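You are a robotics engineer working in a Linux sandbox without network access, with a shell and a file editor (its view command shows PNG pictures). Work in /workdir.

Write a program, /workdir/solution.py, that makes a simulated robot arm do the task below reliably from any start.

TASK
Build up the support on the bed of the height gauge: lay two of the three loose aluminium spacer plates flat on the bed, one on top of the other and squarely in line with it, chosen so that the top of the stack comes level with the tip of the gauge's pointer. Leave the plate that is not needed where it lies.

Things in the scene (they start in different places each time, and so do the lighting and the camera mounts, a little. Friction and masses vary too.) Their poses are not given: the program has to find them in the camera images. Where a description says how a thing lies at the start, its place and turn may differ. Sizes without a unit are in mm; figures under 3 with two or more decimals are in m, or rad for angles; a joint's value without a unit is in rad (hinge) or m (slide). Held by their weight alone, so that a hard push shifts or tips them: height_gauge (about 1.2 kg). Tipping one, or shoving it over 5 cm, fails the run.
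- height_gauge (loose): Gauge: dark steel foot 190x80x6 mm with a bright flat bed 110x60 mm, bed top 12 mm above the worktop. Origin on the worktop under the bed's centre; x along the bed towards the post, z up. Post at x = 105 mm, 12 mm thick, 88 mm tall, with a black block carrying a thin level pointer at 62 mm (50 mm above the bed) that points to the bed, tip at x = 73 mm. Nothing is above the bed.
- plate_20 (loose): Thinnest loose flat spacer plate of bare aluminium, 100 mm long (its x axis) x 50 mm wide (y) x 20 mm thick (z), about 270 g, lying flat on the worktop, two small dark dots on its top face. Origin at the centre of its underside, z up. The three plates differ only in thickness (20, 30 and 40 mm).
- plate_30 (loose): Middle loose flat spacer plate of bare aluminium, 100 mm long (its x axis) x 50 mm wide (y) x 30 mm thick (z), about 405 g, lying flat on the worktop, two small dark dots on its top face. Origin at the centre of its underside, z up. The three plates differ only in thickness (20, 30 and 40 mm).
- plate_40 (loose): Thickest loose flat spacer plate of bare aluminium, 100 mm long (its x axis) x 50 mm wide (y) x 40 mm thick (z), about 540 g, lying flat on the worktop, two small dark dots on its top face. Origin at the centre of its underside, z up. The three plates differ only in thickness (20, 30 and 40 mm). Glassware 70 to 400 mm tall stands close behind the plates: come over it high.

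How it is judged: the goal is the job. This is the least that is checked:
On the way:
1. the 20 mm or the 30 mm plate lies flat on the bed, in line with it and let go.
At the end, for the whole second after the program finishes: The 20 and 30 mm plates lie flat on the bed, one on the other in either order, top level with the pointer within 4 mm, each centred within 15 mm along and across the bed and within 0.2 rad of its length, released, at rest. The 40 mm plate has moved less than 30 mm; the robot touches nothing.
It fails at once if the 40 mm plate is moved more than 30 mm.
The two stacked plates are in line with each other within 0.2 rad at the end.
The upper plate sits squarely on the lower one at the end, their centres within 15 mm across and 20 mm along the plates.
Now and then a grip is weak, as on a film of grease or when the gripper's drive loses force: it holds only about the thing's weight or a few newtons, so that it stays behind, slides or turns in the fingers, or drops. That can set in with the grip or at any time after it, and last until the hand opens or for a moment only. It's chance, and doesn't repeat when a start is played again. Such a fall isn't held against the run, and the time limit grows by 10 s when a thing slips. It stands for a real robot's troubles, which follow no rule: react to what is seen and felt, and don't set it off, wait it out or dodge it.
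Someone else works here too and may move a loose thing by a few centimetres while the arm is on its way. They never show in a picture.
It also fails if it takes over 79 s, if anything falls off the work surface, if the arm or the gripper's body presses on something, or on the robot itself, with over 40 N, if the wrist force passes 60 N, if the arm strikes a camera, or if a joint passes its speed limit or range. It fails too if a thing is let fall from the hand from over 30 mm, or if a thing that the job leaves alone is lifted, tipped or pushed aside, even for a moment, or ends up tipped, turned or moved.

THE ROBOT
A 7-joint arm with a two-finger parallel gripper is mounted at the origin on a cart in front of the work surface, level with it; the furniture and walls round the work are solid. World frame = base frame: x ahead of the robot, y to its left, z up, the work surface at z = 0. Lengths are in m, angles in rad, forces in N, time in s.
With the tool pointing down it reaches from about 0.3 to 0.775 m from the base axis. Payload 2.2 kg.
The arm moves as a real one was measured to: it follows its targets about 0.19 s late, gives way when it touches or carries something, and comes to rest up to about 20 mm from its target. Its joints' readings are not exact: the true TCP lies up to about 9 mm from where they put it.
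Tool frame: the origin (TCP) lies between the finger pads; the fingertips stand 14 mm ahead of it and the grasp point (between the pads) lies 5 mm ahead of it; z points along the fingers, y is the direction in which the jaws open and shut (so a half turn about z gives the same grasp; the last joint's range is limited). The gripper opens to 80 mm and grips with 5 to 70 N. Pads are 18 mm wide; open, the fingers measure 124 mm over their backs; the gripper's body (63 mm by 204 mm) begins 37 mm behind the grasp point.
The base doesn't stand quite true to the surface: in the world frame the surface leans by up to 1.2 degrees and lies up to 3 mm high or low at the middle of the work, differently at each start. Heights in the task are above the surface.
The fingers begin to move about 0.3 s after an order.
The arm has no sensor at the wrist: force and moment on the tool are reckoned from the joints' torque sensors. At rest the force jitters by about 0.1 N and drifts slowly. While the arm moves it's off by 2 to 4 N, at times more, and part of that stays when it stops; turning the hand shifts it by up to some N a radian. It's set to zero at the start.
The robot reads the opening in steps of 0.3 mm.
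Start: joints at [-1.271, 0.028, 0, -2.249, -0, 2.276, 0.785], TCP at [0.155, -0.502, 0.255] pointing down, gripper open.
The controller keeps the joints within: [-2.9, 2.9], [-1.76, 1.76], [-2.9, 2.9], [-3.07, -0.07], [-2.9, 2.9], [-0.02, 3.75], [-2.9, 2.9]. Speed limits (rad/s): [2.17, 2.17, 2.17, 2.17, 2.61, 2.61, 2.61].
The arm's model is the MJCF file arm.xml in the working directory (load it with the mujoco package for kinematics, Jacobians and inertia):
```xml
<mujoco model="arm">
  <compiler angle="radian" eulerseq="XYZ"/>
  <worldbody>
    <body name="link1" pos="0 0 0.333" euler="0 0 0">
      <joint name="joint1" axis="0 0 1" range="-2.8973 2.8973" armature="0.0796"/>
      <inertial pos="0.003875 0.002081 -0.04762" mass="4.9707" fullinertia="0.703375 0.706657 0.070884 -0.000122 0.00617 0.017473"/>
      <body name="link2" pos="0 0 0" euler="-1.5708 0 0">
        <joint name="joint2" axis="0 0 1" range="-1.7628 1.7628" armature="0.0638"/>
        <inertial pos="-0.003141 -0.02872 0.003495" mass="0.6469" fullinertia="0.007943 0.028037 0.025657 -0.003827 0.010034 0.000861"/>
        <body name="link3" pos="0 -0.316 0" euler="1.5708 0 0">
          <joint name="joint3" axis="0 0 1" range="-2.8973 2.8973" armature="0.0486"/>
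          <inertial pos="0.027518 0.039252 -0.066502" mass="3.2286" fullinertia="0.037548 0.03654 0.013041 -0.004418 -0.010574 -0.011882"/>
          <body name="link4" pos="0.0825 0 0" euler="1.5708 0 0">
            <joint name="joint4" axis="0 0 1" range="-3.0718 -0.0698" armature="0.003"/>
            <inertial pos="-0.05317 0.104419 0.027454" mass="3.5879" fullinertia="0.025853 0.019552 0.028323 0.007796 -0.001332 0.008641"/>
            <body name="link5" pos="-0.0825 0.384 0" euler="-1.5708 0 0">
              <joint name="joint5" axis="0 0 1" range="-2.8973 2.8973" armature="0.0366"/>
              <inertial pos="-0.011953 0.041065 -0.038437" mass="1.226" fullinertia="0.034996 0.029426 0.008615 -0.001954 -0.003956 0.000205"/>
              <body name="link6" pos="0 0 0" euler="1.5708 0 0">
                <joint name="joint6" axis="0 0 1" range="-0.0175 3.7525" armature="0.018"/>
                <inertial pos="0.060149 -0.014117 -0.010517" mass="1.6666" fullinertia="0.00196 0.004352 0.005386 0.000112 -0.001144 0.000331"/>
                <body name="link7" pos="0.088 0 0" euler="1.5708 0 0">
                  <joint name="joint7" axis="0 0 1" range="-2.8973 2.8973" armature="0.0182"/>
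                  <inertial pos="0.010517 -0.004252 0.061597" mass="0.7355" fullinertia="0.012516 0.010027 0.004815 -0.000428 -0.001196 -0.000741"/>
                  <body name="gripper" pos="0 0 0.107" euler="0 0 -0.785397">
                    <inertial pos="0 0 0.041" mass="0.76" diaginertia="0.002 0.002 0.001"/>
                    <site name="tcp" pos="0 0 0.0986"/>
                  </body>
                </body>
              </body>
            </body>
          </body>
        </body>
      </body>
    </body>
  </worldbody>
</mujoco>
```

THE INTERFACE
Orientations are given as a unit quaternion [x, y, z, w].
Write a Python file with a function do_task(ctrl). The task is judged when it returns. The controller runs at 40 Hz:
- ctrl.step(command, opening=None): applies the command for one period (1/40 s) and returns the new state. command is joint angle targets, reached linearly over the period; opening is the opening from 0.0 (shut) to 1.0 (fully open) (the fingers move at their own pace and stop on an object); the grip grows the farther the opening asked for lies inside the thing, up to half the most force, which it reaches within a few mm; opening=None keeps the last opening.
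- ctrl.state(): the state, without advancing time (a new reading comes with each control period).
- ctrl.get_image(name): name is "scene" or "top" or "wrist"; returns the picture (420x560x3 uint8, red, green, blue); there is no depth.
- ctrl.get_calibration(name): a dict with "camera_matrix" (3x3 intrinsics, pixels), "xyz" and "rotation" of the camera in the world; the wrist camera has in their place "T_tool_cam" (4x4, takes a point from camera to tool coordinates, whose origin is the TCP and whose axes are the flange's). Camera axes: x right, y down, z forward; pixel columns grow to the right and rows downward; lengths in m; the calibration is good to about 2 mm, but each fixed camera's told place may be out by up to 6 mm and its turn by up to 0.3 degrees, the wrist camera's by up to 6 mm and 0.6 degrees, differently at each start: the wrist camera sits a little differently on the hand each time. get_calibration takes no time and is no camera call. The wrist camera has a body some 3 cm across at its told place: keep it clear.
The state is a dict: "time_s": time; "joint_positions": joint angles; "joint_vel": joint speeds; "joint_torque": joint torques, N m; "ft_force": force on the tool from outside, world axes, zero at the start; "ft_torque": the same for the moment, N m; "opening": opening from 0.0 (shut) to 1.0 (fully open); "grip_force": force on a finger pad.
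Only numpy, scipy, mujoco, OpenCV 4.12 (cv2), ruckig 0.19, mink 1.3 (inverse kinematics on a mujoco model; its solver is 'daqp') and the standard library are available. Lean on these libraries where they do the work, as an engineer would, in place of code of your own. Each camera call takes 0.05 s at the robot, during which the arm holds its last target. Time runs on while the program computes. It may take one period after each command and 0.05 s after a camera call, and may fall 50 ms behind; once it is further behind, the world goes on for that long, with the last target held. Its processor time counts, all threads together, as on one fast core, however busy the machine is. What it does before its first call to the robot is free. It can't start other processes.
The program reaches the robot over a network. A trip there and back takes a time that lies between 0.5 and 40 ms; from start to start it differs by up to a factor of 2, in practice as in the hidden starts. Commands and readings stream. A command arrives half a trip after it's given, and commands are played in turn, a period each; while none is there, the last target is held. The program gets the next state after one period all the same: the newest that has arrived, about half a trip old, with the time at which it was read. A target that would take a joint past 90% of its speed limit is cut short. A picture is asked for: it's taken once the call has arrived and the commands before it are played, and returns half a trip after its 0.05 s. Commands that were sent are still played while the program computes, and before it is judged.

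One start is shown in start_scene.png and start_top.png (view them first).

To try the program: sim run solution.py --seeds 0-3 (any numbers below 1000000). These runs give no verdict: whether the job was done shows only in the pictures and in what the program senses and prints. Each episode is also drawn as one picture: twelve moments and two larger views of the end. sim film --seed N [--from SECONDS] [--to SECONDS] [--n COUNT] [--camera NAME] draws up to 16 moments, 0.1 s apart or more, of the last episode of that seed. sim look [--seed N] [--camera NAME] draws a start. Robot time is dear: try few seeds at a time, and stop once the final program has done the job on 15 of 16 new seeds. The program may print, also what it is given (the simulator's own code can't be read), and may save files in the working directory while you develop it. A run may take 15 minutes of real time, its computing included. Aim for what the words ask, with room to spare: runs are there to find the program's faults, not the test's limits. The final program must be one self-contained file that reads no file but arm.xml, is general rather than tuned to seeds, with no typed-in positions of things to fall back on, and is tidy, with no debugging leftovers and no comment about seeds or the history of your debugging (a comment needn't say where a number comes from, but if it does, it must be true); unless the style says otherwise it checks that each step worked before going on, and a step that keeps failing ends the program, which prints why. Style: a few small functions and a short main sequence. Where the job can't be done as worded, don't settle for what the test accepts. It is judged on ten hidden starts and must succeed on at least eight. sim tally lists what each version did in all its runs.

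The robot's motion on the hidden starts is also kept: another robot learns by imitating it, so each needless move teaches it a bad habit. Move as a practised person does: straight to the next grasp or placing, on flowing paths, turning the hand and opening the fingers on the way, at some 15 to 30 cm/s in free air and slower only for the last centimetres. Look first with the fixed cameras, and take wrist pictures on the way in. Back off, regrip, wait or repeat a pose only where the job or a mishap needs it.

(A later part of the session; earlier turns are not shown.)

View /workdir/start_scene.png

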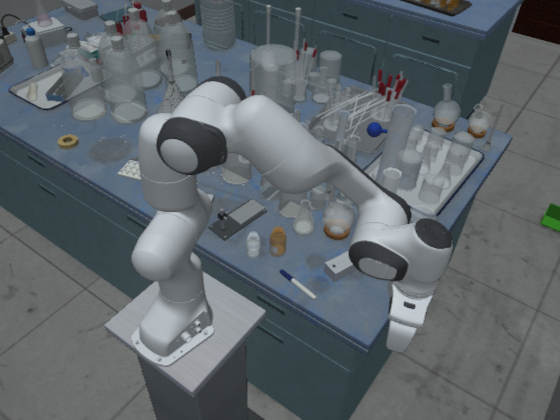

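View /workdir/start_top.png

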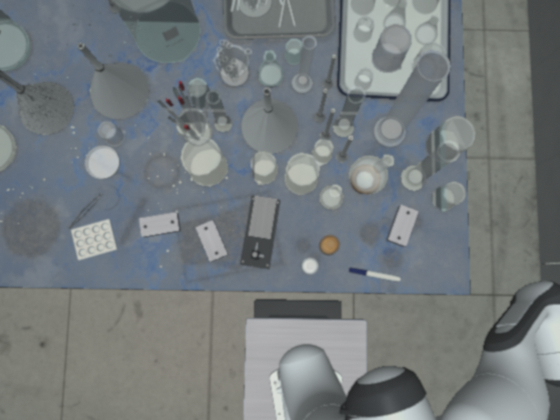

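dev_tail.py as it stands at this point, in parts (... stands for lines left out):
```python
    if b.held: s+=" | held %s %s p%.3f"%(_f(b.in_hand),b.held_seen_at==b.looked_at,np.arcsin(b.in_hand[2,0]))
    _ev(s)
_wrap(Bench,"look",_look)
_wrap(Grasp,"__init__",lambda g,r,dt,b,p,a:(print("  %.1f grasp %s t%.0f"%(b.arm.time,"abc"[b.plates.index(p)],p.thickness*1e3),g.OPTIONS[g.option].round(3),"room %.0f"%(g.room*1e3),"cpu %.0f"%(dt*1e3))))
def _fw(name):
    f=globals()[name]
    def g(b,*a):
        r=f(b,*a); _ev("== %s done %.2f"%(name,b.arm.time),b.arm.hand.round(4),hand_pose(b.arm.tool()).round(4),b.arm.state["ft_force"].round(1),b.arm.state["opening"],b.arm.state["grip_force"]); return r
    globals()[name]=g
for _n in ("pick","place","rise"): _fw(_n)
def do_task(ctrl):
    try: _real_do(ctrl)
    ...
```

```bash
cd /workdir; cat > t7.py <<'E'
from t1 import *
import solution as S
from scipy.optimize import least_squares
cal,log,pics=pickle.load(open(f"data/survey_25079.pkl","rb"))
sc=fixed(pics[1][1],cal['scene']);tp=fixed(pics[0][1],cal['top'])
def topx(px,py): return tp.project(np.array([.72-py*1.109e-3,.55-px*1.109e-3,.03]))
for n,s,t in [("small flask",(778,563),(558,203)),("amber",(783,725),(622,305)),("white",(558,665),(491,336)),("cyl",(1207,410),(835,100)),("midbeaker",(720,455),(480,150)),("smallbeaker",(610,415),(386,138)),("bigbeaker",(440,270),(232,120)),("round neck",(1020,240),(687,126)),("rbeaker",(1225,800),(847,203))]:
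    s=np.array(s)/5+[150,90]-.4;r=least_squares(lambda p:np.r_[sc.project(p)-s,tp.project(p)-topx(*t)],[.5,0,.1]);print(n,r.x.round(3),abs(r.fun).max().round(1))
# lens distortion from plate fits
obs=[]
for r in ("250799","243934"):
    L=pickle.load(open("data/run%s.pkl"%r,"rb"));c=L["cal"]["wrist"]
    for l in L["ev"]:
        if l[0]=="=":continue
        t=float(l.split()[0]);p=min(L["pics"],key=lambda p:abs(p[0]-t))
        for s in l.split("|")[1:]:
            s=s.split()
            if s[0] in "abc" and float(s[3])<42 and "held" not in l: obs.append((r,p,c,S.pose(np.array(s[1:4],float)/1e3,float(s[4][1:]))))
for k1 in (-.03,0,.02,.04,.06):
  for r in ("250799","243934"):
    o=[]
    for rr,p,c,T in obs:
        if rr!=r: continue
        K=c["camera_matrix"];v=S.View(cv2.undistort(p[2],K,np.array([k1,0,0,0])),K,p[3]@c["T_tool_cam"]);T,m,s=S.refine(v,S.PLATE,T,[0,1,2,3,4,5])
        if m>.9:o.append(np.r_[(np.linalg.inv(p[3])[:3,:3]@T[:3,2]-np.linalg.inv(p[3])[:3,2])[:2],m])
    print(k1,r,len(o),np.mean(o,0).round(3),np.std(o,0).round(3))
E
python t7.py
```

```text
small flask [ 0.479 -0.06   0.103] 2.0
amber [ 0.374 -0.13   0.088] 1.2
white [0.341 0.009 0.083] 1.5
cyl [ 0.535 -0.29   0.296] 2.1
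midbeaker [0.532 0.022 0.114] 1.7
smallbeaker [0.55  0.121 0.089] 2.0
bigbeaker [0.558 0.274 0.138] 1.3
round neck [ 0.505 -0.157  0.361] 6.6
rbeaker [ 0.481 -0.367  0.084] 2.7
-0.03 250799 10 [-0.029  0.032  0.984] [0.02  0.023 0.029]
-0.03 243934 3 [ 0.007 -0.001  0.992] [0.011 0.047 0.011]
0 250799 10 [-0.023  0.028  0.984] [0.012 0.021 0.026]
0 243934 4 [0.009 0.011 0.969] [0.011 0.042 0.037]
0.02 250799 10 [-0.02   0.024  0.982] [0.009 0.02  0.028]
0.02 243934 4 [0.008 0.008 0.986] [0.01  0.039 0.015]
0.04 250799 10 [-0.016  0.022  0.982] [0.012 0.021 0.027]
0.04 243934 4 [0.007 0.031 0.989] [0.01  0.059 0.02 ]
0.06 250799 10 [-0.014  0.02   0.976] [0.017 0.023 0.028]
0.06 243934 4 [0.013 0.019 0.989] [0.012 0.047 0.02 ]
```

```bash
cd /workdir; cat > t8.py <<'E'
import sys,pickle,numpy as np,cv2, solution as S
from solution import *
from v2 import fk
def side_heights(view,T):
    depths=np.arange(-0.012,0.0525,0.0005);out=[]
    for outward in np.unique(UNDERSIDE[:, 3:], axis=0):
        edge = apply(T, UNDERSIDE[(UNDERSIDE[:, 3:] == outward).all(1), :3])
        ray = view.eye - edge.mean(0)
        pp = 0.01 * (ray @ T[:3, :3] @ outward) / ray[2] * view.focal / np.linalg.norm(ray)
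        pixels = view.project(edge[:, None] - depths[:, None] * T[:3, 2])
        seen = sample(view.clear, pixels).min(1) > 0.99
        if pp < 1.5 or seen.sum() < 8: continue
        colour = np.median(sample(view.rgb, pixels[seen]), axis=0)
        slope = np.linalg.norm(np.gradient(cv2.GaussianBlur(colour,(1,0),0,sigmaY=2),axis=0),axis=1)
        def centre(lo,hi):
            w=slope*((depths>lo)&(depths<hi));k=w.argmax();w=np.maximum(slope-.4*w.max(),0)
            a=b=k
            while a>0 and w[a-1]>0:a-=1
            while b<len(w)-1 and w[b+1]>0:b+=1
            w=w[a:b+1];return w@depths[a:b+1]/w.sum(),(b-a+1)*.5,slope[a:b+1].sum()
        top,wt,ct=centre(-.006,.006);bot,wb,cb=centre(.014,.047)
        out.append((pp,top*1e3,bot*1e3,wt,wb,ct,cb))
    return out
obs=[]
for r in ("250799","243934"):
    L=pickle.load(open("data/run%s.pkl"%r,"rb"));c=L["cal"]["wrist"]
    for l in L["ev"]:
        if l[0]=="=":continue
        t=float(l.split()[0]);p=min(L["pics"],key=lambda p:abs(p[0]-t))
        for s in l.split("|")[1:]:
            s=s.split()
            if s[0] in "abc" and (float(s[3])<33 or s[0]=="c"): obs.append((S.View(p[2],c["camera_matrix"],p[3]@c["T_tool_cam"]),S.pose(np.array(s[1:4],float)/1e3,float(s[4][1:]))))
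for f,Ts in (("24393",[(.396,-.295,.027,1.39),(.408,.082,.04,.2),(.46,.462,.025,1.07)]),("25079",[(.434,-.23,.025,2.3),(.42,.113,.04,.33),(.447,.428,.026,.33)])):
    cal,log,pics=pickle.load(open(f"data/survey_{f}.pkl","rb"))
    for n,im,a,b,_ in pics:
        if n=="wrist":
            v=View(im,cal['wrist']['camera_matrix'],fk(b['joint_positions'])@cal['wrist']['T_tool_cam']);v.clear[300:]=0
            for g in Ts:
                T,m,s=locate(v,PLATE,pose(g[:3],g[3]))
                if m>.4 and m>.7*s: obs.append((v,T))
R=[]
for v,T in obs:
    T,m,s=refine(v,PLATE,T,[0,1,2,5]);truth=30 if T[1,3]<0 else 40 if T[1,3]<.2 else 20
    for o in side_heights(v,T): R.append((truth,*o,m/s))
for r in sorted(R,key=lambda r:r[1]): print("t%d pp%.1f top%.1f bot%.1f w %.0f %.0f c %.0f %.0f q%.2f"%r,"err %.1f"%(r[3]-r[2]-r[0]))
E
python t8.py | paste - -
```

```text
t20 pp1.5 top2.0 bot16.6 w 14 11 c 141 70 q0.99 err -5.4	t40 pp1.5 top0.5 bot48.4 w 11 8 c 108 10 q0.99 err 7.9
t40 pp1.5 top0.4 bot49.1 w 12 8 c 108 8 q0.97 err 8.7	t30 pp1.6 top0.3 bot32.5 w 18 20 c 129 65 q1.00 err 2.2
t30 pp1.6 top1.4 bot25.6 w 16 15 c 102 28 q0.98 err -5.8	t40 pp1.6 top1.0 bot48.3 w 11 8 c 91 12 q0.94 err 7.4
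t40 pp1.6 top0.4 bot49.3 w 11 8 c 109 9 q0.97 err 8.9	t30 pp1.6 top1.0 bot32.0 w 18 16 c 143 70 q0.99 err 1.0
t40 pp1.7 top-0.1 bot40.5 w 12 12 c 135 81 q1.00 err 0.6	t40 pp1.8 top0.1 bot48.8 w 10 8 c 109 15 q0.99 err 8.7
t30 pp1.8 top-0.3 bot35.7 w 10 14 c 82 36 q1.00 err 6.0	t40 pp2.0 top1.5 bot45.4 w 12 3 c 110 2 q0.65 err 3.9
t40 pp2.0 top0.1 bot41.3 w 8 10 c 86 13 q1.00 err 1.2	t40 pp2.0 top0.1 bot42.4 w 10 12 c 141 68 q1.00 err 2.3
t40 pp2.0 top-0.1 bot41.6 w 7 10 c 82 13 q0.98 err 1.6	t20 pp2.1 top0.3 bot18.2 w 14 14 c 136 76 q0.98 err -2.1
t30 pp2.2 top0.4 bot32.1 w 10 10 c 130 64 q1.00 err 1.6	t30 pp2.2 top0.5 bot32.3 w 10 10 c 134 65 q1.00 err 1.8
t30 pp2.2 top0.5 bot31.8 w 10 10 c 131 63 q1.00 err 1.4	t20 pp2.2 top0.5 bot16.7 w 10 7 c 142 70 q0.91 err -3.8
t30 pp2.4 top0.4 bot22.6 w 8 8 c 104 61 q0.77 err -7.8	t40 pp2.4 top-0.5 bot45.1 w 8 10 c 99 29 q0.94 err 5.6
t30 pp2.4 top-0.7 bot29.4 w 9 10 c 81 30 q0.98 err 0.1	t30 pp2.6 top0.8 bot30.5 w 10 8 c 145 77 q1.00 err -0.3
t30 pp2.6 top0.7 bot30.6 w 9 8 c 141 76 q1.00 err -0.2	t30 pp2.7 top0.8 bot30.8 w 8 8 c 143 76 q1.00 err -0.0
t30 pp2.8 top0.4 bot26.1 w 6 6 c 118 66 q1.00 err -4.3	t40 pp2.9 top0.2 bot36.5 w 20 24 c 120 59 q0.81 err -3.7
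t40 pp2.9 top-0.3 bot39.4 w 10 10 c 139 63 q1.00 err -0.2	t20 pp2.9 top-0.1 bot20.5 w 8 6 c 130 64 q1.00 err 0.6
t40 pp3.0 top-0.1 bot46.6 w 8 9 c 116 54 q0.82 err 6.7	t30 pp3.0 top0.7 bot30.2 w 8 8 c 137 76 q1.00 err -0.5
t30 pp3.1 top-0.0 bot28.6 w 8 8 c 148 75 q1.00 err -1.3	t40 pp3.1 top-0.3 bot39.5 w 8 7 c 137 75 q1.00 err -0.3
t20 pp3.2 top0.1 bot17.8 w 10 8 c 138 77 q0.99 err -2.3	t40 pp3.2 top-0.2 bot39.6 w 8 7 c 136 74 q1.00 err -0.2
t40 pp3.2 top0.1 bot40.0 w 8 10 c 86 15 q0.98 err -0.1	t30 pp3.2 top0.3 bot27.5 w 6 6 c 98 27 q1.00 err -2.8
t40 pp3.4 top-0.0 bot40.7 w 6 6 c 132 63 q1.00 err 0.8	t40 pp3.4 top-0.1 bot40.7 w 6 7 c 131 66 q1.00 err 0.8
t20 pp3.5 top0.4 bot16.7 w 7 5 c 143 70 q0.87 err -3.7	t30 pp3.6 top0.1 bot26.7 w 5 5 c 119 66 q1.00 err -3.5
t30 pp3.7 top0.3 bot27.7 w 5 5 c 94 28 q1.00 err -2.6	t30 pp3.7 top0.3 bot27.9 w 5 5 c 94 28 q1.00 err -2.5
t20 pp3.7 top0.1 bot17.7 w 12 10 c 138 73 q0.97 err -2.4	t30 pp3.7 top0.1 bot30.1 w 6 6 c 81 31 q1.00 err -0.0
t30 pp3.9 top1.0 bot26.7 w 12 14 c 141 74 q0.88 err -4.3	t40 pp3.9 top-0.2 bot39.3 w 6 6 c 136 69 q1.00 err -0.5
t30 pp4.0 top0.2 bot30.1 w 4 6 c 76 30 q1.00 err -0.0	t30 pp4.0 top0.1 bot30.3 w 4 6 c 76 29 q1.00 err 0.2
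t40 pp4.1 top-0.4 bot39.7 w 6 6 c 140 66 q0.99 err 0.2	t40 pp4.1 top0.1 bot40.6 w 4 8 c 79 14 q0.93 err 0.5
t40 pp4.1 top-0.4 bot39.6 w 6 6 c 141 63 q0.98 err -0.0	t40 pp4.1 top0.2 bot40.4 w 5 6 c 85 13 q0.93 err 0.3
t30 pp4.2 top0.0 bot29.1 w 6 4 c 150 72 q1.00 err -0.9	t30 pp4.2 top-0.0 bot29.1 w 6 5 c 151 75 q1.00 err -0.9
t40 pp4.4 top0.1 bot40.1 w 6 7 c 86 14 q0.94 err 0.1	t40 pp4.4 top-0.1 bot40.2 w 6 6 c 130 64 q1.00 err 0.3
t40 pp4.4 top0.0 bot40.0 w 4 7 c 82 15 q0.94 err -0.0	t30 pp4.6 top0.0 bot29.0 w 6 4 c 146 72 q1.00 err -1.0
t40 pp4.8 top-0.3 bot39.4 w 6 6 c 144 63 q0.99 err -0.3	t20 pp4.9 top0.1 bot17.5 w 6 4 c 135 65 q1.00 err -2.6
t30 pp5.1 top0.5 bot29.6 w 6 5 c 131 68 q1.00 err -1.0	t40 pp5.2 top-0.3 bot45.6 w 6 6 c 115 52 q0.86 err 5.9
t20 pp5.2 top0.0 bot18.5 w 6 6 c 138 81 q1.00 err -1.5	t30 pp5.2 top0.5 bot30.0 w 5 4 c 126 65 q1.00 err -0.5
t40 pp5.3 top-7.6 bot46.2 w 6 12 c 4 6 q0.65 err 13.8	t40 pp5.4 top0.1 bot39.6 w 6 9 c 89 16 q0.98 err -0.4
t40 pp5.4 top-0.0 bot38.8 w 4 5 c 85 11 q0.99 err -1.1	t40 pp5.7 top0.2 bot39.8 w 6 6 c 113 61 q0.86 err -0.4
t20 pp5.7 top0.0 bot17.4 w 5 4 c 128 63 q1.00 err -2.6	t40 pp5.8 top0.2 bot39.9 w 4 4 c 72 6 q1.00 err -0.3
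t40 pp5.8 top0.1 bot40.0 w 4 3 c 72 5 q1.00 err -0.1	t40 pp5.8 top0.1 bot39.9 w 4 4 c 72 6 q1.00 err -0.3
t40 pp6.0 top0.1 bot39.0 w 4 4 c 73 5 q1.00 err -1.1	t20 pp6.0 top0.2 bot19.3 w 5 4 c 144 79 q1.00 err -0.8
t20 pp6.0 top0.1 bot19.3 w 5 4 c 143 81 q1.00 err -0.8	t40 pp6.1 top0.1 bot18.0 w 4 2 c 82 4 q1.00 err -22.0
t40 pp6.2 top-0.2 bot39.3 w 5 4 c 131 66 q0.99 err -0.5	t20 pp6.2 top0.2 bot17.3 w 9 8 c 121 67 q0.88 err -2.9
t20 pp6.3 top0.1 bot18.3 w 6 6 c 140 76 q0.96 err -1.8	t40 pp6.3 top0.1 bot17.7 w 4 3 c 77 4 q1.00 err -22.3
t40 pp6.3 top-0.1 bot40.1 w 4 4 c 115 60 q1.00 err 0.2	t40 pp6.5 top-0.0 bot38.7 w 5 6 c 120 57 q1.00 err -1.3
t40 pp6.5 top-0.0 bot38.7 w 5 6 c 120 57 q1.00 err -1.3	t40 pp6.5 top0.0 bot38.8 w 5 5 c 120 55 q1.00 err -1.2
t40 pp6.5 top0.2 bot40.1 w 5 8 c 89 16 q0.94 err -0.1	t40 pp6.5 top0.2 bot40.7 w 6 5 c 141 65 q1.00 err 0.5
t40 pp6.6 top-0.0 bot40.1 w 5 4 c 126 64 q0.99 err 0.1	t40 pp6.6 top0.0 bot40.3 w 5 4 c 126 61 q0.97 err 0.2
t40 pp6.7 top-0.0 bot39.9 w 5 4 c 127 65 q0.97 err -0.0	t30 pp6.7 top0.1 bot29.0 w 5 4 c 153 77 q1.00 err -1.1
t30 pp6.7 top0.4 bot29.8 w 8 6 c 124 60 q0.95 err -0.6	t40 pp6.7 top-0.0 bot40.1 w 5 4 c 128 66 q0.99 err 0.1
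t30 pp6.8 top0.2 bot29.0 w 4 4 c 127 70 q1.00 err -1.1	t30 pp7.0 top0.1 bot28.6 w 6 4 c 154 75 q1.00 err -1.5
t40 pp7.1 top-0.1 bot39.4 w 5 4 c 124 62 q1.00 err -0.5	t40 pp7.3 top-0.1 bot38.4 w 5 4 c 121 54 q1.00 err -1.5
t40 pp7.3 top-0.0 bot39.4 w 4 4 c 118 58 q1.00 err -0.6	t40 pp7.8 top-0.1 bot39.7 w 4 4 c 112 59 q0.82 err -0.2
t20 pp7.9 top0.1 bot17.9 w 6 6 c 121 68 q0.92 err -2.2	t30 pp8.0 top0.2 bot28.9 w 4 4 c 114 63 q0.77 err -1.3
t40 pp9.3 top-0.2 bot40.3 w 4 4 c 107 56 q0.97 err 0.5	t40 pp9.5 top-0.2 bot38.9 w 4 4 c 117 61 q0.95 err -0.9
t20 pp14.6 top0.2 bot18.4 w 6 4 c 124 65 q0.88 err -1.8
```

```bash
cd /workdir; cat > ed1.py <<'E'
s=open("solution.py").read()
def rep(a,b):
    global s
    assert s.count(a)==1,(a,s.count(a)); s=s.replace(a,b)
def between(a,b,new):
    global s
    i=s.index(a);j=s.index(b,i) if b else len(s); s=s[:i]+new+s[j:]
rep("[x, y, z, yaw, pitch].","[x, y, z, yaw, pitch, roll].")
between("CARRY_HEIGHT =","DOWN =",'''CARRY_HEIGHT = 0.140         # of the lowest point of hand and plate
LANE = 0.38                  # long moves keep this near the robot, in front of the glassware
ROOM = 0.012                 # clearance wanted round the hand
FAST, VERTICAL, CAREFUL, TOUCH, TURN_RATE = 0.26, 0.20, 0.07, 0.035, 1.4
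PICTURE_AGE = 0.05
# The lead evens the joints' lags out to LAG_PERIODS; the stiction is added in the direction of travel.
LAG_PERIODS = 6
JOINT_LEAD = np.array([0.03, 0.09, 0.06, 0.10, 0.06, 0.06, 0.05])
JOINT_STICTION = np.array([0.010, 0.017, 0.010, 0.016, 0.018, 0.022, 0.022])
''')
between("def pose(","def apply",'''def pose(xyz, yaw=0.0, pitch=0.0, roll=0.0):
    """Transform(s) with the given place and turns about z, the new y and the new x."""
    angles = np.stack(np.broadcast_arrays(yaw, pitch, roll), -1)
    T = np.tile(np.eye(4), angles.shape[:-1] + (1, 1))
    T[..., :3, :3] = Rotation.from_euler("ZYX", angles).as_matrix()
    T[..., :3, 3] = xyz
    return T


''')
rep("np.arctan2(-T[..., 0, 1], T[..., 1, 1])","np.arctan2(T[..., 1, 0], T[..., 0, 0])")
between("    angles = np.stack([middle","def grid",'''    angles = [middle + wrap(yaw_of(T) - middle), -np.arcsin(T[..., 2, 0]), np.arctan2(T[..., 2, 1], T[..., 2, 2])]
    return np.concatenate([T[..., :3, 3], np.stack(angles, -1)], -1)


''')
between("def thickness_votes","def clutter_distance",'''def edge_centre(depths, slope, low, high):
    """Centre, width and contrast of the steepest change of colour between two depths."""
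    peak = np.argmax(slope * (depths > low) * (depths < high))
    runs, _ = label(slope > 0.4 * slope[peak])
    edge = runs == runs[peak]
    return np.average(depths[edge], weights=slope[edge] + 1e-9), np.ptp(depths[edge]), slope[edge].sum()


def thickness_votes(view, T):
    """Log-likelihood of each thickness, from the height of the side faces that are seen at a slant."""
    depths, votes = np.arange(-0.012, 0.0525, 0.0005), np.zeros(len(THICKNESSES))
    for outward in np.unique(UNDERSIDE[:, 3:], axis=0):
        edge = apply(T, UNDERSIDE[(UNDERSIDE[:, 3:] == outward).all(1), :3])
        ray = view.eye - edge.mean(0)
        slant = ray @ T[:3, :3] @ outward / ray[2]
        pixels = view.project(edge[:, None] - depths[:, None] * T[:3, 2])
        seen = sample(view.clear, pixels).min(1) > 0.99
        if slant < 0.22 or seen.sum() < 8:
            continue
        colour = np.median(sample(view.rgb, pixels[seen]), axis=0)
        slope = np.linalg.norm(gaussian_filter1d(colour, 2, axis=0, order=1), axis=1)
        top, _, top_contrast = edge_centre(depths, slope, -0.006, 0.006)
        bottom, blur, contrast = edge_centre(depths, slope, 0.014, 0.047)
        if min(top_contrast, contrast) > 8 and bottom > 0.014:
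            spread = np.linalg.norm([0.0007 / slant, 0.2 * blur, 0.001])
            votes -= np.minimum(((bottom - top - THICKNESSES) / spread) ** 2 / 2, 4)
    return votes - votes.min()


''')
rep("from scipy.spatial","from scipy.ndimage import gaussian_filter1d, label\nfrom scipy.spatial")
between("        self.tasks = [mink","        self.opening = 1.0",'''        self.tasks = [mink.FrameTask("tcp", "site", 1.0, 1.0), mink.PostureTask(model, [0, 0, 0.02, 0, 0.02, 0, 0])]
        self.tasks[1].set_target(np.zeros(7))
        self.ruckig, self.motion, self.output = Ruckig(6, DT), InputParameter(6), OutputParameter(6)
        self.motion.max_acceleration, self.motion.max_jerk = [0.8, 0.8, 0.8, 3.5, 1.5, 1], [5, 5, 5, 20, 10, 6]
        self.motion.per_dof_synchronization = [Synchronization.Time] * 2 + [Synchronization.No] * 4
        self.plan, self.states = deque([q], LAG_PERIODS + 1), deque([self.state], 12)
        self.trim, self.stiction, self.missed = np.zeros(7), np.zeros(7), 0
''')
between("    def force(self","    def wait",'''    def felt(self):
        """The change in the force on the tool over the last moments."""
        forces = np.array([s["ft_force"] for s in self.states])
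        return forces[-2:].mean(0) - forces[:6].mean(0)

    def holding(self):
        return self.state["opening"] * FULL_GAP > WIDTH - 0.005

    def solve(self):
        """Joint angles for the hand pose now asked for."""
        self.tasks[0].set_target(mink.SE3.from_matrix(pose(self.hand[:3], *self.hand[3:]) @ DOWN))
        self.planned.integrate_inplace(mink.solve_ik(self.planned, self.tasks, DT, "daqp", 1e-6), DT)
        return self.planned.q

    def halt(self):
        """Stop where the hand is."""
        self.motion.current_position = self.motion.target_position = hand_pose(self.tool())
        self.motion.current_velocity = self.motion.current_acceleration = [0.0] * 6
        self.plan.extend([self.solve()] * self.plan.maxlen)

    def step(self, goal, speed=FAST, vertical_speed=VERTICAL):
        """Move for one period towards the hand pose `goal`."""
        way = abs(goal[:2] - self.hand[:2]) + 1e-6
        self.motion.target_position = goal
        self.motion.max_velocity = [speed * way.max() / np.hypot(*way)] * 2 + [vertical_speed, TURN_RATE, 0.5, 0.3]
        for _ in range(1 + self.missed):
            self.ruckig.update(self.motion, self.output)
            self.output.pass_to_input(self.motion)
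            self.plan.append(self.solve())
        change, error = self.plan[-1] - self.plan[-2], self.plan[0] - self.state["joint_positions"]
        self.stiction = np.clip(self.stiction + 4 * change, -JOINT_STICTION, JOINT_STICTION)
        self.trim = np.clip(self.trim + 2 * DT * np.clip(error, -0.012, 0.012), -0.06, 0.06)
        command = self.plan[-1] + JOINT_LEAD * change / DT + self.stiction + self.trim
        self.state, self.missed = self.ctrl.step(command, self.opening), 0
        self.states.append(self.state)

''')
rep("        self.clutter = clutter_distance(view)\n","        self.clutter, self.stack = clutter_distance(view), [self.gauge]\n")
rep("seen > 0.5 and not","seen > 0.4 and not")
between("    def check_held","    def identify",'''    def check_held(self, view):
        """Measure how the plate sits in the fingers, in which it may have slid or swung."""
        tool = self.arm.tool(PICTURE_AGE)
        T, matched, seen = locate(view, self.held.model, tool @ self.in_hand)
        if matched < 0.85 * seen:
            swings = pose([0, 0, GRASP_POINT], 0, [-0.6, -0.3, 0, 0.3, 0.6]) @ pose([0, 0, -GRASP_POINT])
            T, matched, seen = max((refine(view, self.held.model, tool @ swing @ self.in_hand, [0, 1, 2, 4, 5])
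                                    for swing in swings), key=lambda fit: fit[1])
        if matched > max(0.8 * seen, 0.15):
            self.in_hand, self.held_seen_at = np.linalg.inv(tool) @ T, self.arm.time
        self.held.T = tool @ self.in_hand

''')
rep("lead > 0.9","lead > 5")
between("    def stack(self)","    def next_plate",'''    def check_stack(self):
        """Drop from the stack the first plate that does not lie squarely on it, and any above."""
        for level, plate in enumerate(self.stack[1:], 1):
            on_lower, on_bed = (np.linalg.inv(base.T) @ plate.T for base in (self.stack[level - 1], self.gauge))
            allowed = 0.008 if level == len(self.stack) - 1 else 0.012
            if (abs(on_lower[:2, 3]).max() > allowed or abs(on_bed[:2, 3]).max() > 0.012
                    or abs(on_lower[2, 3] - plate.thickness) > 0.013
                    or max(abs(wrap(yaw_of(T), np.pi)) for T in (on_lower, on_bed)) > 0.12):
                del self.stack[level:]
                raise Mishap("a plate does not lie squarely on the stack")

''')
rep("p not in self.stack()","p not in self.stack")
between("def seats(",None,'''def seats(bench, plate):
    """The plate's two poses, end for end, on top of the stack."""
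    return bench.stack[-1].T @ pose([0, 0, plate.thickness], [0, np.pi])


class Grasp:
    """The plainest grasp across the plate that leaves the hand room, there and at the gauge.

    To get clear of clutter it may move along the plate, lean the hand, turn it a little askew,
    or come down to one side, so that the closing jaws draw the plate over.
    """
    OPTIONS = np.array(list(product([0, np.pi], np.arange(-3, 4) * 0.01, np.arange(-2, 3) * 0.22,
                                    np.arange(-4, 5) * 0.1, [-0.007, 0, 0.007])))

    def __init__(self, bench, plate):
        self.plate, self.planned_for, self.thickness = plate, plate.T, plate.thickness
        flip, along, lean, skew, aside = self.OPTIONS.T
        span = WIDTH / np.cos(skew) + 2 * HALF_PAD * np.tan(abs(skew)) + 2 * abs(aside)
        gaps = np.minimum(span + 0.022, FULL_GAP)
        grips = pose(0, 0, lean) @ pose([0, 0, GRASP_POINT], skew) @ DOWN
        grips[:, :3, 3] = np.c_[along, 0 * along, 0 * along] - GRASP_POINT * grips[:, :3, 2]
        lowest = apply(grips, np.concatenate(fingers(gaps), 1))[..., 2].min(1)
        grips[:, 2, 3] -= lowest + min(plate.thickness - 0.006, 0.021)
        on_plate = pose(0, flip) @ grips @ pose(np.outer(aside, [0, 1, 0]), 0 * aside)
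        tools, in_hand = plate.T @ on_plate, np.linalg.inv(grips)
        cost = (along / 0.015) ** 2 + (lean / 0.22) ** 2 + (skew / 0.14) ** 2 + abs(aside) / 0.010
        cost += reach_cost(tools, bench.arm.hand[3]) + bench.bump_cost(tools) + 1e3 * (span > FULL_GAP - 0.010)
        best = np.inf
        for batch in np.array_split(np.argsort(cost), 12):
            if cost[batch[0]] >= best:
                break
            hand = np.concatenate([np.broadcast_to(BODY, (len(batch), *BODY.shape)), *fingers(gaps[batch])], 1)
            room = bench.room(apply(tools[batch], hand), plate, plate)
            placed = seats(bench, plate)[:, None] @ in_hand[batch]
            placed = seats(bench, plate)[:, None] @ grips[batch]
            total = cost[batch] + crowding(room) + placing_cost(bench, plate, placed, hand_pose(tools[batch])[:, 3]).min(0)
            k = total.argmin()
            if total[k] < best:
                best, self.option, self.room = total[k], batch[k], room[k].min()
        self.on_plate, self.in_hand, self.gap = on_plate[self.option], in_hand[self.option], gaps[self.option]

    def suits(self, plate):
        change = np.linalg.inv(self.planned_for) @ plate.T
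        return (plate is self.plate and plate.thickness == self.thickness
                and np.hypot(*change[:2, 3]) < 0.012 and abs(yaw_of(change)) < 0.1)


def placing_cost(bench, plate, tools, yaw_now):
    return crowding(bench.room(apply(tools, BODY), bench.gauge, plate)) + reach_cost(tools, yaw_now) + bench.bump_cost(tools)


# ---------------------------------------------------------------- moving

def steer(arm, goal, cruise, room, speed=FAST):
    """One period of the flowing path to `goal`: up to the cruise height, across, and straight down.

    Returns whether the hand is in line over the goal.
    """
    now, via = arm.hand, goal.copy()
    away, turn = np.linalg.norm(goal[:2] - now[:2]), abs(goal[3:] - now[3:]).max()
    off_line = max(away - 0.004, 0.1 * (turn - 0.05), 0)
    if off_line > 0.05:
        via[2] = np.clip(cruise + 0.4 * (away - 0.08), cruise, max(now[2], cruise))
    elif off_line > 0:
        via[2] = max(min(goal[2] + 0.05 + off_line, cruise), goal[2])
    if off_line > 0.05 and now[2] < cruise - 0.055:
        via[[0, 1, 3, 4, 5]] = now[[0, 1, 3, 4, 5]]
    elif away > 0.12:
        via[:2] = now[:2] + (goal[:2] - now[:2]) * 0.12 / away
        via[0] = min(via[0], np.interp(away, [0.12, 0.24], [max(goal[0], via[0]), LANE]))
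    sinking = VERTICAL if room > 0.8 * ROOM or now[2] > cruise - 0.03 else CAREFUL
    sinking = np.clip(3.5 * (now[2] - goal[2] - 0.008), TOUCH, sinking)
    arm.step(via, np.clip(TURN_RATE * away / (turn + 1e-3), 0.1, speed), VERTICAL if via[2] > now[2] else sinking)
    return off_line == 0


def viewpoint(plate, goal, cruise):
    """A hand pose on the robot's side of the plate from which a side face shows at a slant."""
    views = apply(pose(plate.T[:3, 3], goal[3]), np.array([[0.06, 0, 0], [0, 0.1, 0], [0, -0.1, 0]]))
    return np.r_[views[views[:, 0].argmin(), :2], cruise, goal[3], 0, 0]


def descend_on_plate(bench):
    """Go to the next plate, making sure of it on the way, and straddle it; returns the grasp."""
    arm, grasp, cruise, deadline = bench.arm, None, CARRY_HEIGHT + TIP, bench.arm.time + 14
    in_doubt = None
    while arm.time < deadline:
        plate = bench.next_plate()
        if not (grasp and grasp.suits(plate)):
            grasp = Grasp(bench, plate)
            arm.opening = grasp.gap / FULL_GAP
        goal = hand_pose(plate.T @ grasp.on_plate)
        height, away = arm.hand[2] - goal[2], np.linalg.norm(goal[:2] - arm.hand[:2])
        if not plate.certain and (away < 0.01 or in_doubt is plate):
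            goal, in_doubt = viewpoint(plate, goal, cruise), plate
        elif not plate.certain or (arm.time - plate.seen_at > 1.0 and height > 0.06):
            goal[2] = cruise
        studying = not plate.certain and away < 0.22
        lined_up = steer(arm, goal, cruise, grasp.room, 0.18 if studying else FAST)
        if np.linalg.norm(arm.felt()) > 7:
            arm.halt()
            if not (lined_up and arm.hand[2] - goal[2] < 0.006):
                bench.bumps.append(plate.T @ grasp.on_plate)
                raise Mishap("the hand bumped into something on its way to a plate")
            return grasp
        if lined_up and height < 0.003:
            return grasp
        if height > 0.04 or not lined_up:
            bench.glance(0.15 if studying else 0.3)
    raise GiveUp("the wrist camera cannot make out the next plate")


def pick(bench):
    arm, grasp = bench.arm, descend_on_plate(bench)
    arm.opening = GRIP
    if not arm.wait(lambda: arm.state["grip_force"] > 20 and arm.holding(), 1.2):
        raise Mishap("the fingers did not get a firm grip")
    bench.held, bench.in_hand, bench.held_seen_at = grasp.plate, grasp.in_hand, arm.time


def descend_on_stack(bench):
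    """Carry the plate in hand to the stack and lower it until it is felt to touch."""
    arm, plate, deadline = bench.arm, bench.held, bench.arm.time + 14
    tools = seats(bench, plate) @ np.linalg.inv(bench.in_hand)
    end = placing_cost(bench, plate, tools, arm.hand[3]).argmin()
    room = bench.room(apply(tools[end], BODY), bench.gauge, plate).min()
    while arm.time < deadline:
        seat = seats(bench, plate)[end]
        tool = seat @ np.linalg.inv(bench.in_hand)
        goal = hand_pose(tool)
        height = arm.hand[2] - goal[2]
        cruise = CARRY_HEIGHT + goal[2] - seat[2, 3] + plate.thickness
        if height < 0.008:
            goal[2] -= 0.018
        lined_up = steer(arm, goal, cruise, room)
        if not arm.holding():
            raise Mishap("the plate slipped from the fingers")
        if lined_up and height < 0.008 and (arm.felt()[2] > 4 or height < -0.017):
            return arm.halt()
        if height > 0.035 or not lined_up:
            bench.glance(0.3)
    raise GiveUp("the plate did not reach the stack")


def place(bench):
    arm, plate = bench.arm, bench.held
    descend_on_stack(bench)
    held_at = arm.state["opening"]
    arm.opening = min(held_at + 0.022 / FULL_GAP, 1.0)
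    if not arm.wait(lambda: arm.state["opening"] > held_at + 0.006 / FULL_GAP, 1.5):
        raise GiveUp("the fingers do not open")
    T = arm.tool() @ bench.in_hand
    plate.T, bench.held = pose(T[:3, 3], yaw_of(T)), None
    bench.stack.append(plate)
    rise(bench, plate)
    bench.check_stack()


def rise(bench, plate):
    """Draw the open hand straight up until it is clear and has seen the plate; False if it never does."""
    arm, start, goal = bench.arm, bench.arm.time, bench.arm.hand
    goal[2] = max(goal[2], CARRY_HEIGHT + TIP)
    bench.looked_at = start + 0.2
    while plate.seen_at < start or arm.hand[2] < goal[2] - 0.05:
        arm.step(goal)
        bench.glance(0.3)
        if arm.time > start + 2:
            return False
    return True


def recover(bench):
    arm, plate = bench.arm, bench.held
    bench.held, arm.opening = None, 1.0
    arm.wait(lambda: arm.state["opening"] > 0.8, 1.0)
    if plate:
        raise GiveUp("todo")


def do_task(ctrl):
    arm = Arm(ctrl)
    try:
        bench, mishaps = Bench(arm), 0
        while len(bench.stack) < 3:
            try:
                pick(bench)
                place(bench)
            except Mishap as mishap:
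                print(f"{arm.time:.1f} s: {mishap}")
                mishaps += 1
                if mishaps > MAX_MISHAPS:
                    raise GiveUp("too many tries went wrong")
                recover(bench)
        arm.wait(lambda: not np.any(arm.motion.current_velocity), 1.0)
        print("Done: both plates lie squarely on the bed.")
    except GiveUp as reason:
        print(f"Stopping: {reason}.")
''')
rep("            placed = seats(bench, plate)[:, None] @ in_hand[batch]\n","")
rep("thing not in ignore","thing is not ignore")
rep("    def room(self",'''    def bump_cost(self, tools):
        """Large for the tool poses close to one on the way to which the hand has bumped."""
        ends = np.array([[0, -0.1, -0.06], [0, 0.1, -0.06]])
        return sum(20 * (np.linalg.norm(apply(tools, ends) - apply(bump, ends), axis=-1).max(-1) < 0.02) for bump in self.bumps)

    def room(self''')
rep("        self.arm, self.looked_at = arm, 0.0\n","        self.arm, self.looked_at, self.bumps = arm, 0.0, []\n")
rep("    def look(self):",'''    def glance(self, period):
        if self.arm.time - self.looked_at > period:
            self.look()

    def look(self):''')
rep("self.step(np.array(self.motion.target_position), CAREFUL, CAREFUL)","self.step(np.array(self.motion.target_position))")
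open("solution.py","w").write(s)
d=open("dev_tail.py").read()
d=d.replace("lambda g,r,dt,b,p,a:","lambda g,r,dt,b,p:").replace('("pick","place","rise")','("descend_on_plate","pick","descend_on_stack","rise")')
open("dev_tail.py","w").write(d)
E
python ed1.py; OMP_NUM_THREADS=1 python t5.py | head -12; bash go.sh 2,3; cat data/run250799.txt data/run243934.txt; python pl.py 250799
```

View /workdir/a.png

```text
seed 2: ran (18.7 s, 0.28 s of it while the program computed)
  peaks : {'wrist_N': 9.39, 'joint_speed': 0.41}; upsets: ['plate_20 was moved 19 mm at 7.6 s']
      0.1 grasp b t30 [ 3.142 -0.03   0.     0.3    0.   ] room 5 cpu 68
      10.2 grasp a t20 [ 0.   -0.01  0.    0.    0.  ] room 22 cpu 37
    Done: both plates lie squarely on the bed.
      final: ['20: -4.2 -1.7 54.9 y3.11', '30: -2.6 0.9 33.1 y3.13'] [[15.5, 0.0, 0.0], [1.0, 11.5, 0.0], [0.0, 0.0, 3.9]]
      log 250799
seed 3: ran (20.56 s, 0.48 s of it while the program computed)
  peaks : {'wrist_N': 10.82, 'joint_speed': 0.54}; upsets: ['plate_20 was moved 25 mm at 7.3 s']
      0.1 grasp a t30 [3.142 0.    0.    0.1   0.007] room 10 cpu 32
      9.9 grasp c t30 [0. 0. 0. 0. 0.] room 20 cpu 34
      10.3 grasp b t20 [0. 0. 0. 0. 0.] room 34 cpu 24
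      12.2 grasp b t20 [0. 0. 0. 0. 0.] room 62 cpu 28
    Done: both plates lie squarely on the bed.
      final: ['30: -5.1 -2.8 30.6 y-3.11', '20: -6.2 -4.6 52.3 y-3.10'] [[0.0, 12.3, 0.0], [0.0, 0.0, 0.0], [0.0, 0.0, 23.0]]
      log 243934
2 run
0.37 z251
0.76 z251
1.12 z240
1.36 z218 | b 435.3 -231.1 22.9 y2.31 [0.  3.8 0. ]
1.59 z193 | b 434.7 -232.7 24.4 y2.31 [0.  7.7 0. ]
1.96 z168 | b 435.6 -229.2 25.1 y2.30 [ 1.  11.5  0. ]
2.32 z144 | b 433.5 -228.8 27.0 y2.30 [ 1.  11.5  0. ]
2.71 z80 | b 431.8 -228.3 24.3 y2.30 [ 1.  11.5  0. ]
3.07 z65 | b 432.0 -227.6 27.6 y2.30 [ 1.  11.5  0. ]
== descend_on_plate done 3.94 [ 0.412  -0.2053  0.0223 -0.5459  0.     -0.    ] [ 0.4144 -0.2015  0.0264 -0.5365 -0.0007 -0.0037] [0.2 1.2 1.8] 0.9999503105590062 0.0
== pick done 4.54 [ 0.4121 -0.2051  0.0206 -0.5459  0.     -0.    ] [ 0.4146 -0.2032  0.0199 -0.5407 -0.0017 -0.002 ] [1.7 1.6 2.1] 0.6986832298136645 32.34804657614745
4.63 z21 | held 26.8 11.5 -7.7 y0.30 True p0.000
5.02 z65 | held 27.1 11.3 -6.0 y0.30 True p0.000
5.41 z139 | held 27.1 11.4 -6.1 y0.30 True p0.000
5.77 z164 | held 27.1 11.4 -6.1 y0.30 True p0.000
6.16 z164 | held 27.2 11.3 -6.2 y0.30 True p-0.000
6.52 z164 | c 421.6 113.7 41.6 y0.34 [0.  0.  3.9] | held 27.1 11.3 -6.0 y0.30 True p-0.000
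6.91 z164 | held 27.2 11.3 -6.0 y0.30 True p-0.000
7.27 z164 | G 414.2 311.8 16.4 y2.93 | held 27.2 11.3 -5.9 y0.30 True p-0.000
7.66 z144 | G 411.7 313.3 15.2 y2.92 | a 463.9 420.4 26.5 y0.34 [3.9 0.  0. ] | held 27.2 11.4 -6.1 y0.30 True p-0.000
8.02 z81 | a 462.6 418.4 27.4 y0.34 [7.7 0.  0. ] | held 27.2 11.4 -6.1 y0.30 False p-0.000
== descend_on_stack done 9.14 [ 0.3873  0.3234  0.0395  0.0751 -0.0036 -0.0016] [ 0.3873  0.3234  0.0395  0.0751 -0.0036 -0.0016] [-4.5 -3.2 13.4] 0.6954782608695651 32.78696909807877
10.13 z99 | a 461.9 418.6 30.3 y0.34 [11.6  0.   0. ] | b 416.6 315.1 50.0 y-0.23 [ 1.  11.5  0. ]
== rise done 10.16 [ 0.3873  0.3234  0.1185  0.0751 -0.0036 -0.0016] [ 0.3871  0.3238  0.0894  0.075   0.0059 -0.0071] [-0.4  2.2 -1.4] 0.9711055900621117 0.0
10.52 z154 | G 410.7 312.0 16.3 y2.92 | a 463.3 418.7 28.5 y0.34 [15.5  0.   0. ] | b 417.8 315.3 47.6 y-0.23 [ 1.  11.5  0. ]
10.89 z151 | G 412.2 314.1 15.0 y2.92 | a 464.1 420.9 26.5 y0.34 [15.5  0.   0. ] | b 419.0 317.0 45.8 y-0.23 [ 1.  11.5  0. ]
11.25 z95 | a 461.4 417.4 25.2 y0.33 [15.5  0.   0. ] | b 416.1 314.2 45.8 y-0.24 [ 1.  11.5  0. ]
== descend_on_plate done 12.47 [ 0.4519  0.4144  0.0271  0.3268 -0.      0.    ] [ 0.452   0.4122  0.0311  0.3276  0.007  -0.0034] [-0.7  1.9  0.5] 0.9005962732919254 0.0
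== pick done 13.07 [ 0.452   0.4142  0.0252  0.3268 -0.      0.    ] [ 0.4521  0.4143  0.025   0.3298  0.001  -0.0005] [-1.1  0.6  0.5] 0.6185590062111801 34.91580247879028
13.17 z25 | held 8.3 1.2 -3.1 y-0.01 True p0.000
13.55 z69 | held 8.3 1.3 -3.1 y-0.01 True p-0.000
13.94 z142 | b 414.5 312.7 48.1 y-0.23 [ 1.  11.5  0. ] | held 8.3 1.3 -3.2 y-0.01 True p-0.000
14.32 z157 | held 8.3 1.2 -2.4 y-0.01 True p-0.010
14.69 z132 | held 8.4 1.3 -2.9 y-0.01 True p-0.010
15.07 z103 | held 8.4 1.3 -2.9 y-0.01 False p-0.010
== descend_on_stack done 16.10 [ 0.4068  0.3168  0.065  -0.2559  0.0072 -0.0061] [ 0.4068  0.3168  0.065  -0.2559  0.0072 -0.0061] [-1.7  0.1 10.8] 0.6185590062111801 35.0186687707901
17.09 z124 | a 416.7 314.8 69.8 y-0.25 [15.5  0.   0. ]
== rise done 17.09 [ 0.4068  0.3168  0.1239 -0.2559  0.0072 -0.0061] [ 0.4078  0.3178  0.1077 -0.2561  0.0149 -0.0156] [-0.3  1.8 -1.7] 0.8941863354037266 0.0
0.38 z251 | a 395.0 -298.9 26.2 y1.39 [0.  2.5 0. ]
0.72 z235 | a 393.8 -300.1 28.9 y1.39 [0.  8.4 0. ]
1.11 z201
1.46 z165 | a 394.8 -295.7 29.3 y1.39 [ 0.  12.3  0. ]
1.82 z143 | a 395.5 -292.7 29.0 y1.39 [ 0.  12.3  0. ]
2.19 z76 | a 393.8 -293.0 29.4 y1.39 [ 0.  12.3  0. ]
== descend_on_plate done 3.22 [ 0.3868 -0.2926  0.0238 -1.6528  0.     -0.    ] [ 0.3929 -0.2954  0.0323 -1.6543 -0.0052  0.0034] [ 1.2 -2.   0. ] 0.9999503105590062 0.0
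== pick done 3.87 [ 0.3868 -0.2925  0.0224 -1.6528  0.     -0.    ] [ 3.8950e-01 -2.9530e-01  2.3200e-02 -1.6583e+00 -4.1000e-03  1.4000e-03] [-0.1 -0.8  0.7] 0.6313788819875775 33.988409990165565
3.94 z22 | held -2.8 1.7 -6.6 y0.07 True p0.000
4.33 z61 | held -2.9 1.6 -6.0 y0.07 True p0.000
4.70 z136 | held -2.8 1.4 -5.7 y0.08 True p-0.009
5.08 z164 | held -2.4 1.4 -6.5 y0.08 True p-0.021
5.46 z164 | held -2.8 1.4 -5.3 y0.08 True p-0.021
5.84 z165 | held -2.8 1.4 -5.3 y0.08 True p-0.021
6.22 z165 | c 410.4 79.5 41.1 y0.23 [0.  0.  3.9] | held -2.8 1.4 -5.3 y0.08 True p-0.021
6.59 z165 | c 409.3 81.1 40.4 y0.22 [0.  0.  3.9] | held -2.8 1.2 -5.3 y0.08 True p-0.021
6.97 z165 | G 417.2 201.2 14.6 y-3.10 | c 408.1 81.7 40.0 y0.21 [0.  0.  3.9] | held -2.8 1.3 -5.4 y0.08 True p-0.021
7.33 z156 | G 415.2 201.9 14.5 y-3.11 | c 405.6 80.4 36.5 y0.19 [0.  0.  3.9] | held -2.8 1.3 -5.4 y0.08 True p-0.021
7.71 z93 | G 414.0 201.5 12.5 y-3.11 | c 404.1 80.3 36.1 y0.19 [0.  0.  3.9] | held -2.8 1.4 -5.3 y0.08 True p-0.021
== descend_on_stack done 8.93 [ 0.42    0.205   0.0383  0.1087  0.0184 -0.0278] [ 0.42    0.205   0.0383  0.1087  0.0184 -0.0278] [-7.  -1.1 14.3] 0.6281739130434781 33.85398640404901
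9.88 z97 | a 418.4 204.8 44.5 y0.05 [ 0.  12.3  0. ]
== rise done 9.91 [ 0.42    0.205   0.1123  0.1087  0.0184 -0.0278] [ 0.4188  0.2063  0.0849  0.1116  0.0302 -0.0322] [-2.5 -0.8 -2.6] 0.9038012422360249 0.0
10.08 z136 | a 418.9 205.0 43.4 y0.04 [ 0.  12.3  0. ] | c 405.7 85.3 44.6 y0.19 [0.  0.  3.9]
10.29 z153 | G 417.1 202.2 13.5 y-3.12 | a 419.5 205.0 42.8 y0.05 [ 0.  12.3  0. ] | c 404.8 81.4 38.6 y0.18 [0.  0.  9.7]
10.67 z154 | G 415.6 201.6 11.5 y-3.11 | a 421.0 205.1 43.8 y0.06 [ 0.  12.3  0. ] | c 406.4 81.3 39.0 y0.20 [ 0.   0.  13.7]
11.05 z154 | G 416.6 201.7 13.2 y-3.12 | a 421.1 205.3 43.2 y0.05 [ 0.  12.3  0. ] | c 406.7 81.4 39.5 y0.19 [ 0.   0.  17.6]
11.42 z154 | G 414.5 202.7 12.3 y-3.12 | a 420.1 205.6 45.5 y0.04 [ 0.  12.3  0. ]
11.80 z154 | a 419.0 207.1 43.5 y0.03 [ 0.  12.3  0. ]
12.18 z154 | b 459.1 464.0 24.7 y1.07 [0. 0. 0.]
12.55 z122 | b 457.8 463.7 24.1 y1.07 [0. 0. 0.]
12.93 z74 | b 457.0 463.1 25.2 y1.07 [0. 0. 0.]
== descend_on_plate done 14.03 [ 0.4571  0.463   0.0267  1.0704  0.     -0.    ] [0.458  0.4641 0.0315 1.0679 0.0018 0.0041] [-3.  -1.1 -0.7] 0.9005962732919254 0.0
== pick done 14.61 [ 0.457   0.4631  0.0252  1.0704  0.     -0.    ] [4.5720e-01 4.6310e-01 2.2600e-02 1.0697e+00 1.5000e-03 5.0000e-04] [-2.9 -1.6 -1.4] 0.6185590062111801 35.0393682718277
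14.68 z25 | held -0.4 0.8 -5.0 y0.01 True p0.000
15.04 z59 | held -0.4 0.9 -5.0 y0.01 True p-0.000
15.42 z133 | held -0.4 0.8 -5.0 y0.01 True p-0.000
15.80 z155 | held -0.4 0.9 -4.5 y0.01 True p-0.012
16.15 z156 | a 416.8 204.0 41.4 y0.01 [ 0.  12.3  0. ] | held -0.4 1.0 -4.5 y0.00 True p-0.012
16.50 z155 | a 418.4 205.1 42.4 y0.03 [ 0.  12.3  0. ] | c 405.4 82.9 39.4 y0.18 [ 0.   0.  17.6] | held -0.6 0.8 -3.7 y0.01 True p-0.012
16.86 z118 | a 419.5 205.5 42.9 y0.05 [ 0.  12.3  0. ] | c 404.8 81.2 38.1 y0.19 [ 0.  0. 23.] | held -0.4 0.9 -4.5 y0.01 True p-0.012
== descend_on_stack done 17.93 [ 0.4195  0.2085  0.0613  0.06    0.0087 -0.0011] [ 0.4195  0.2085  0.0613  0.06    0.0087 -0.0011] [-6.2 -1.5 19. ] 0.6185590062111801 34.957122802734375
18.88 z120 | b 420.7 207.4 64.6 y0.06 [0. 0. 0.]
== rise done 18.88 [ 0.4195  0.2085  0.1203  0.06    0.0087 -0.0011] [ 0.4203  0.206   0.1006  0.0603  0.0233 -0.0101] [-1.9 -0.8 -2.8] 0.8941863354037266 0.0
Traceback (most recent call last):
  File "/workdir/t5.py", line 14, in <module>
    t=time.process_time();g=S.Grasp(b,p,[]);s+=" | %s r%.0f %.0fms"%(g.OPTIONS[g.option][1:].round(3),g.room*1e3,(time.process_time()-t)*1e3)
                            ~~~~~~~^^^^^^^^
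TypeError: Grasp.__init__() takes 3 positional arguments but 4 were given
```

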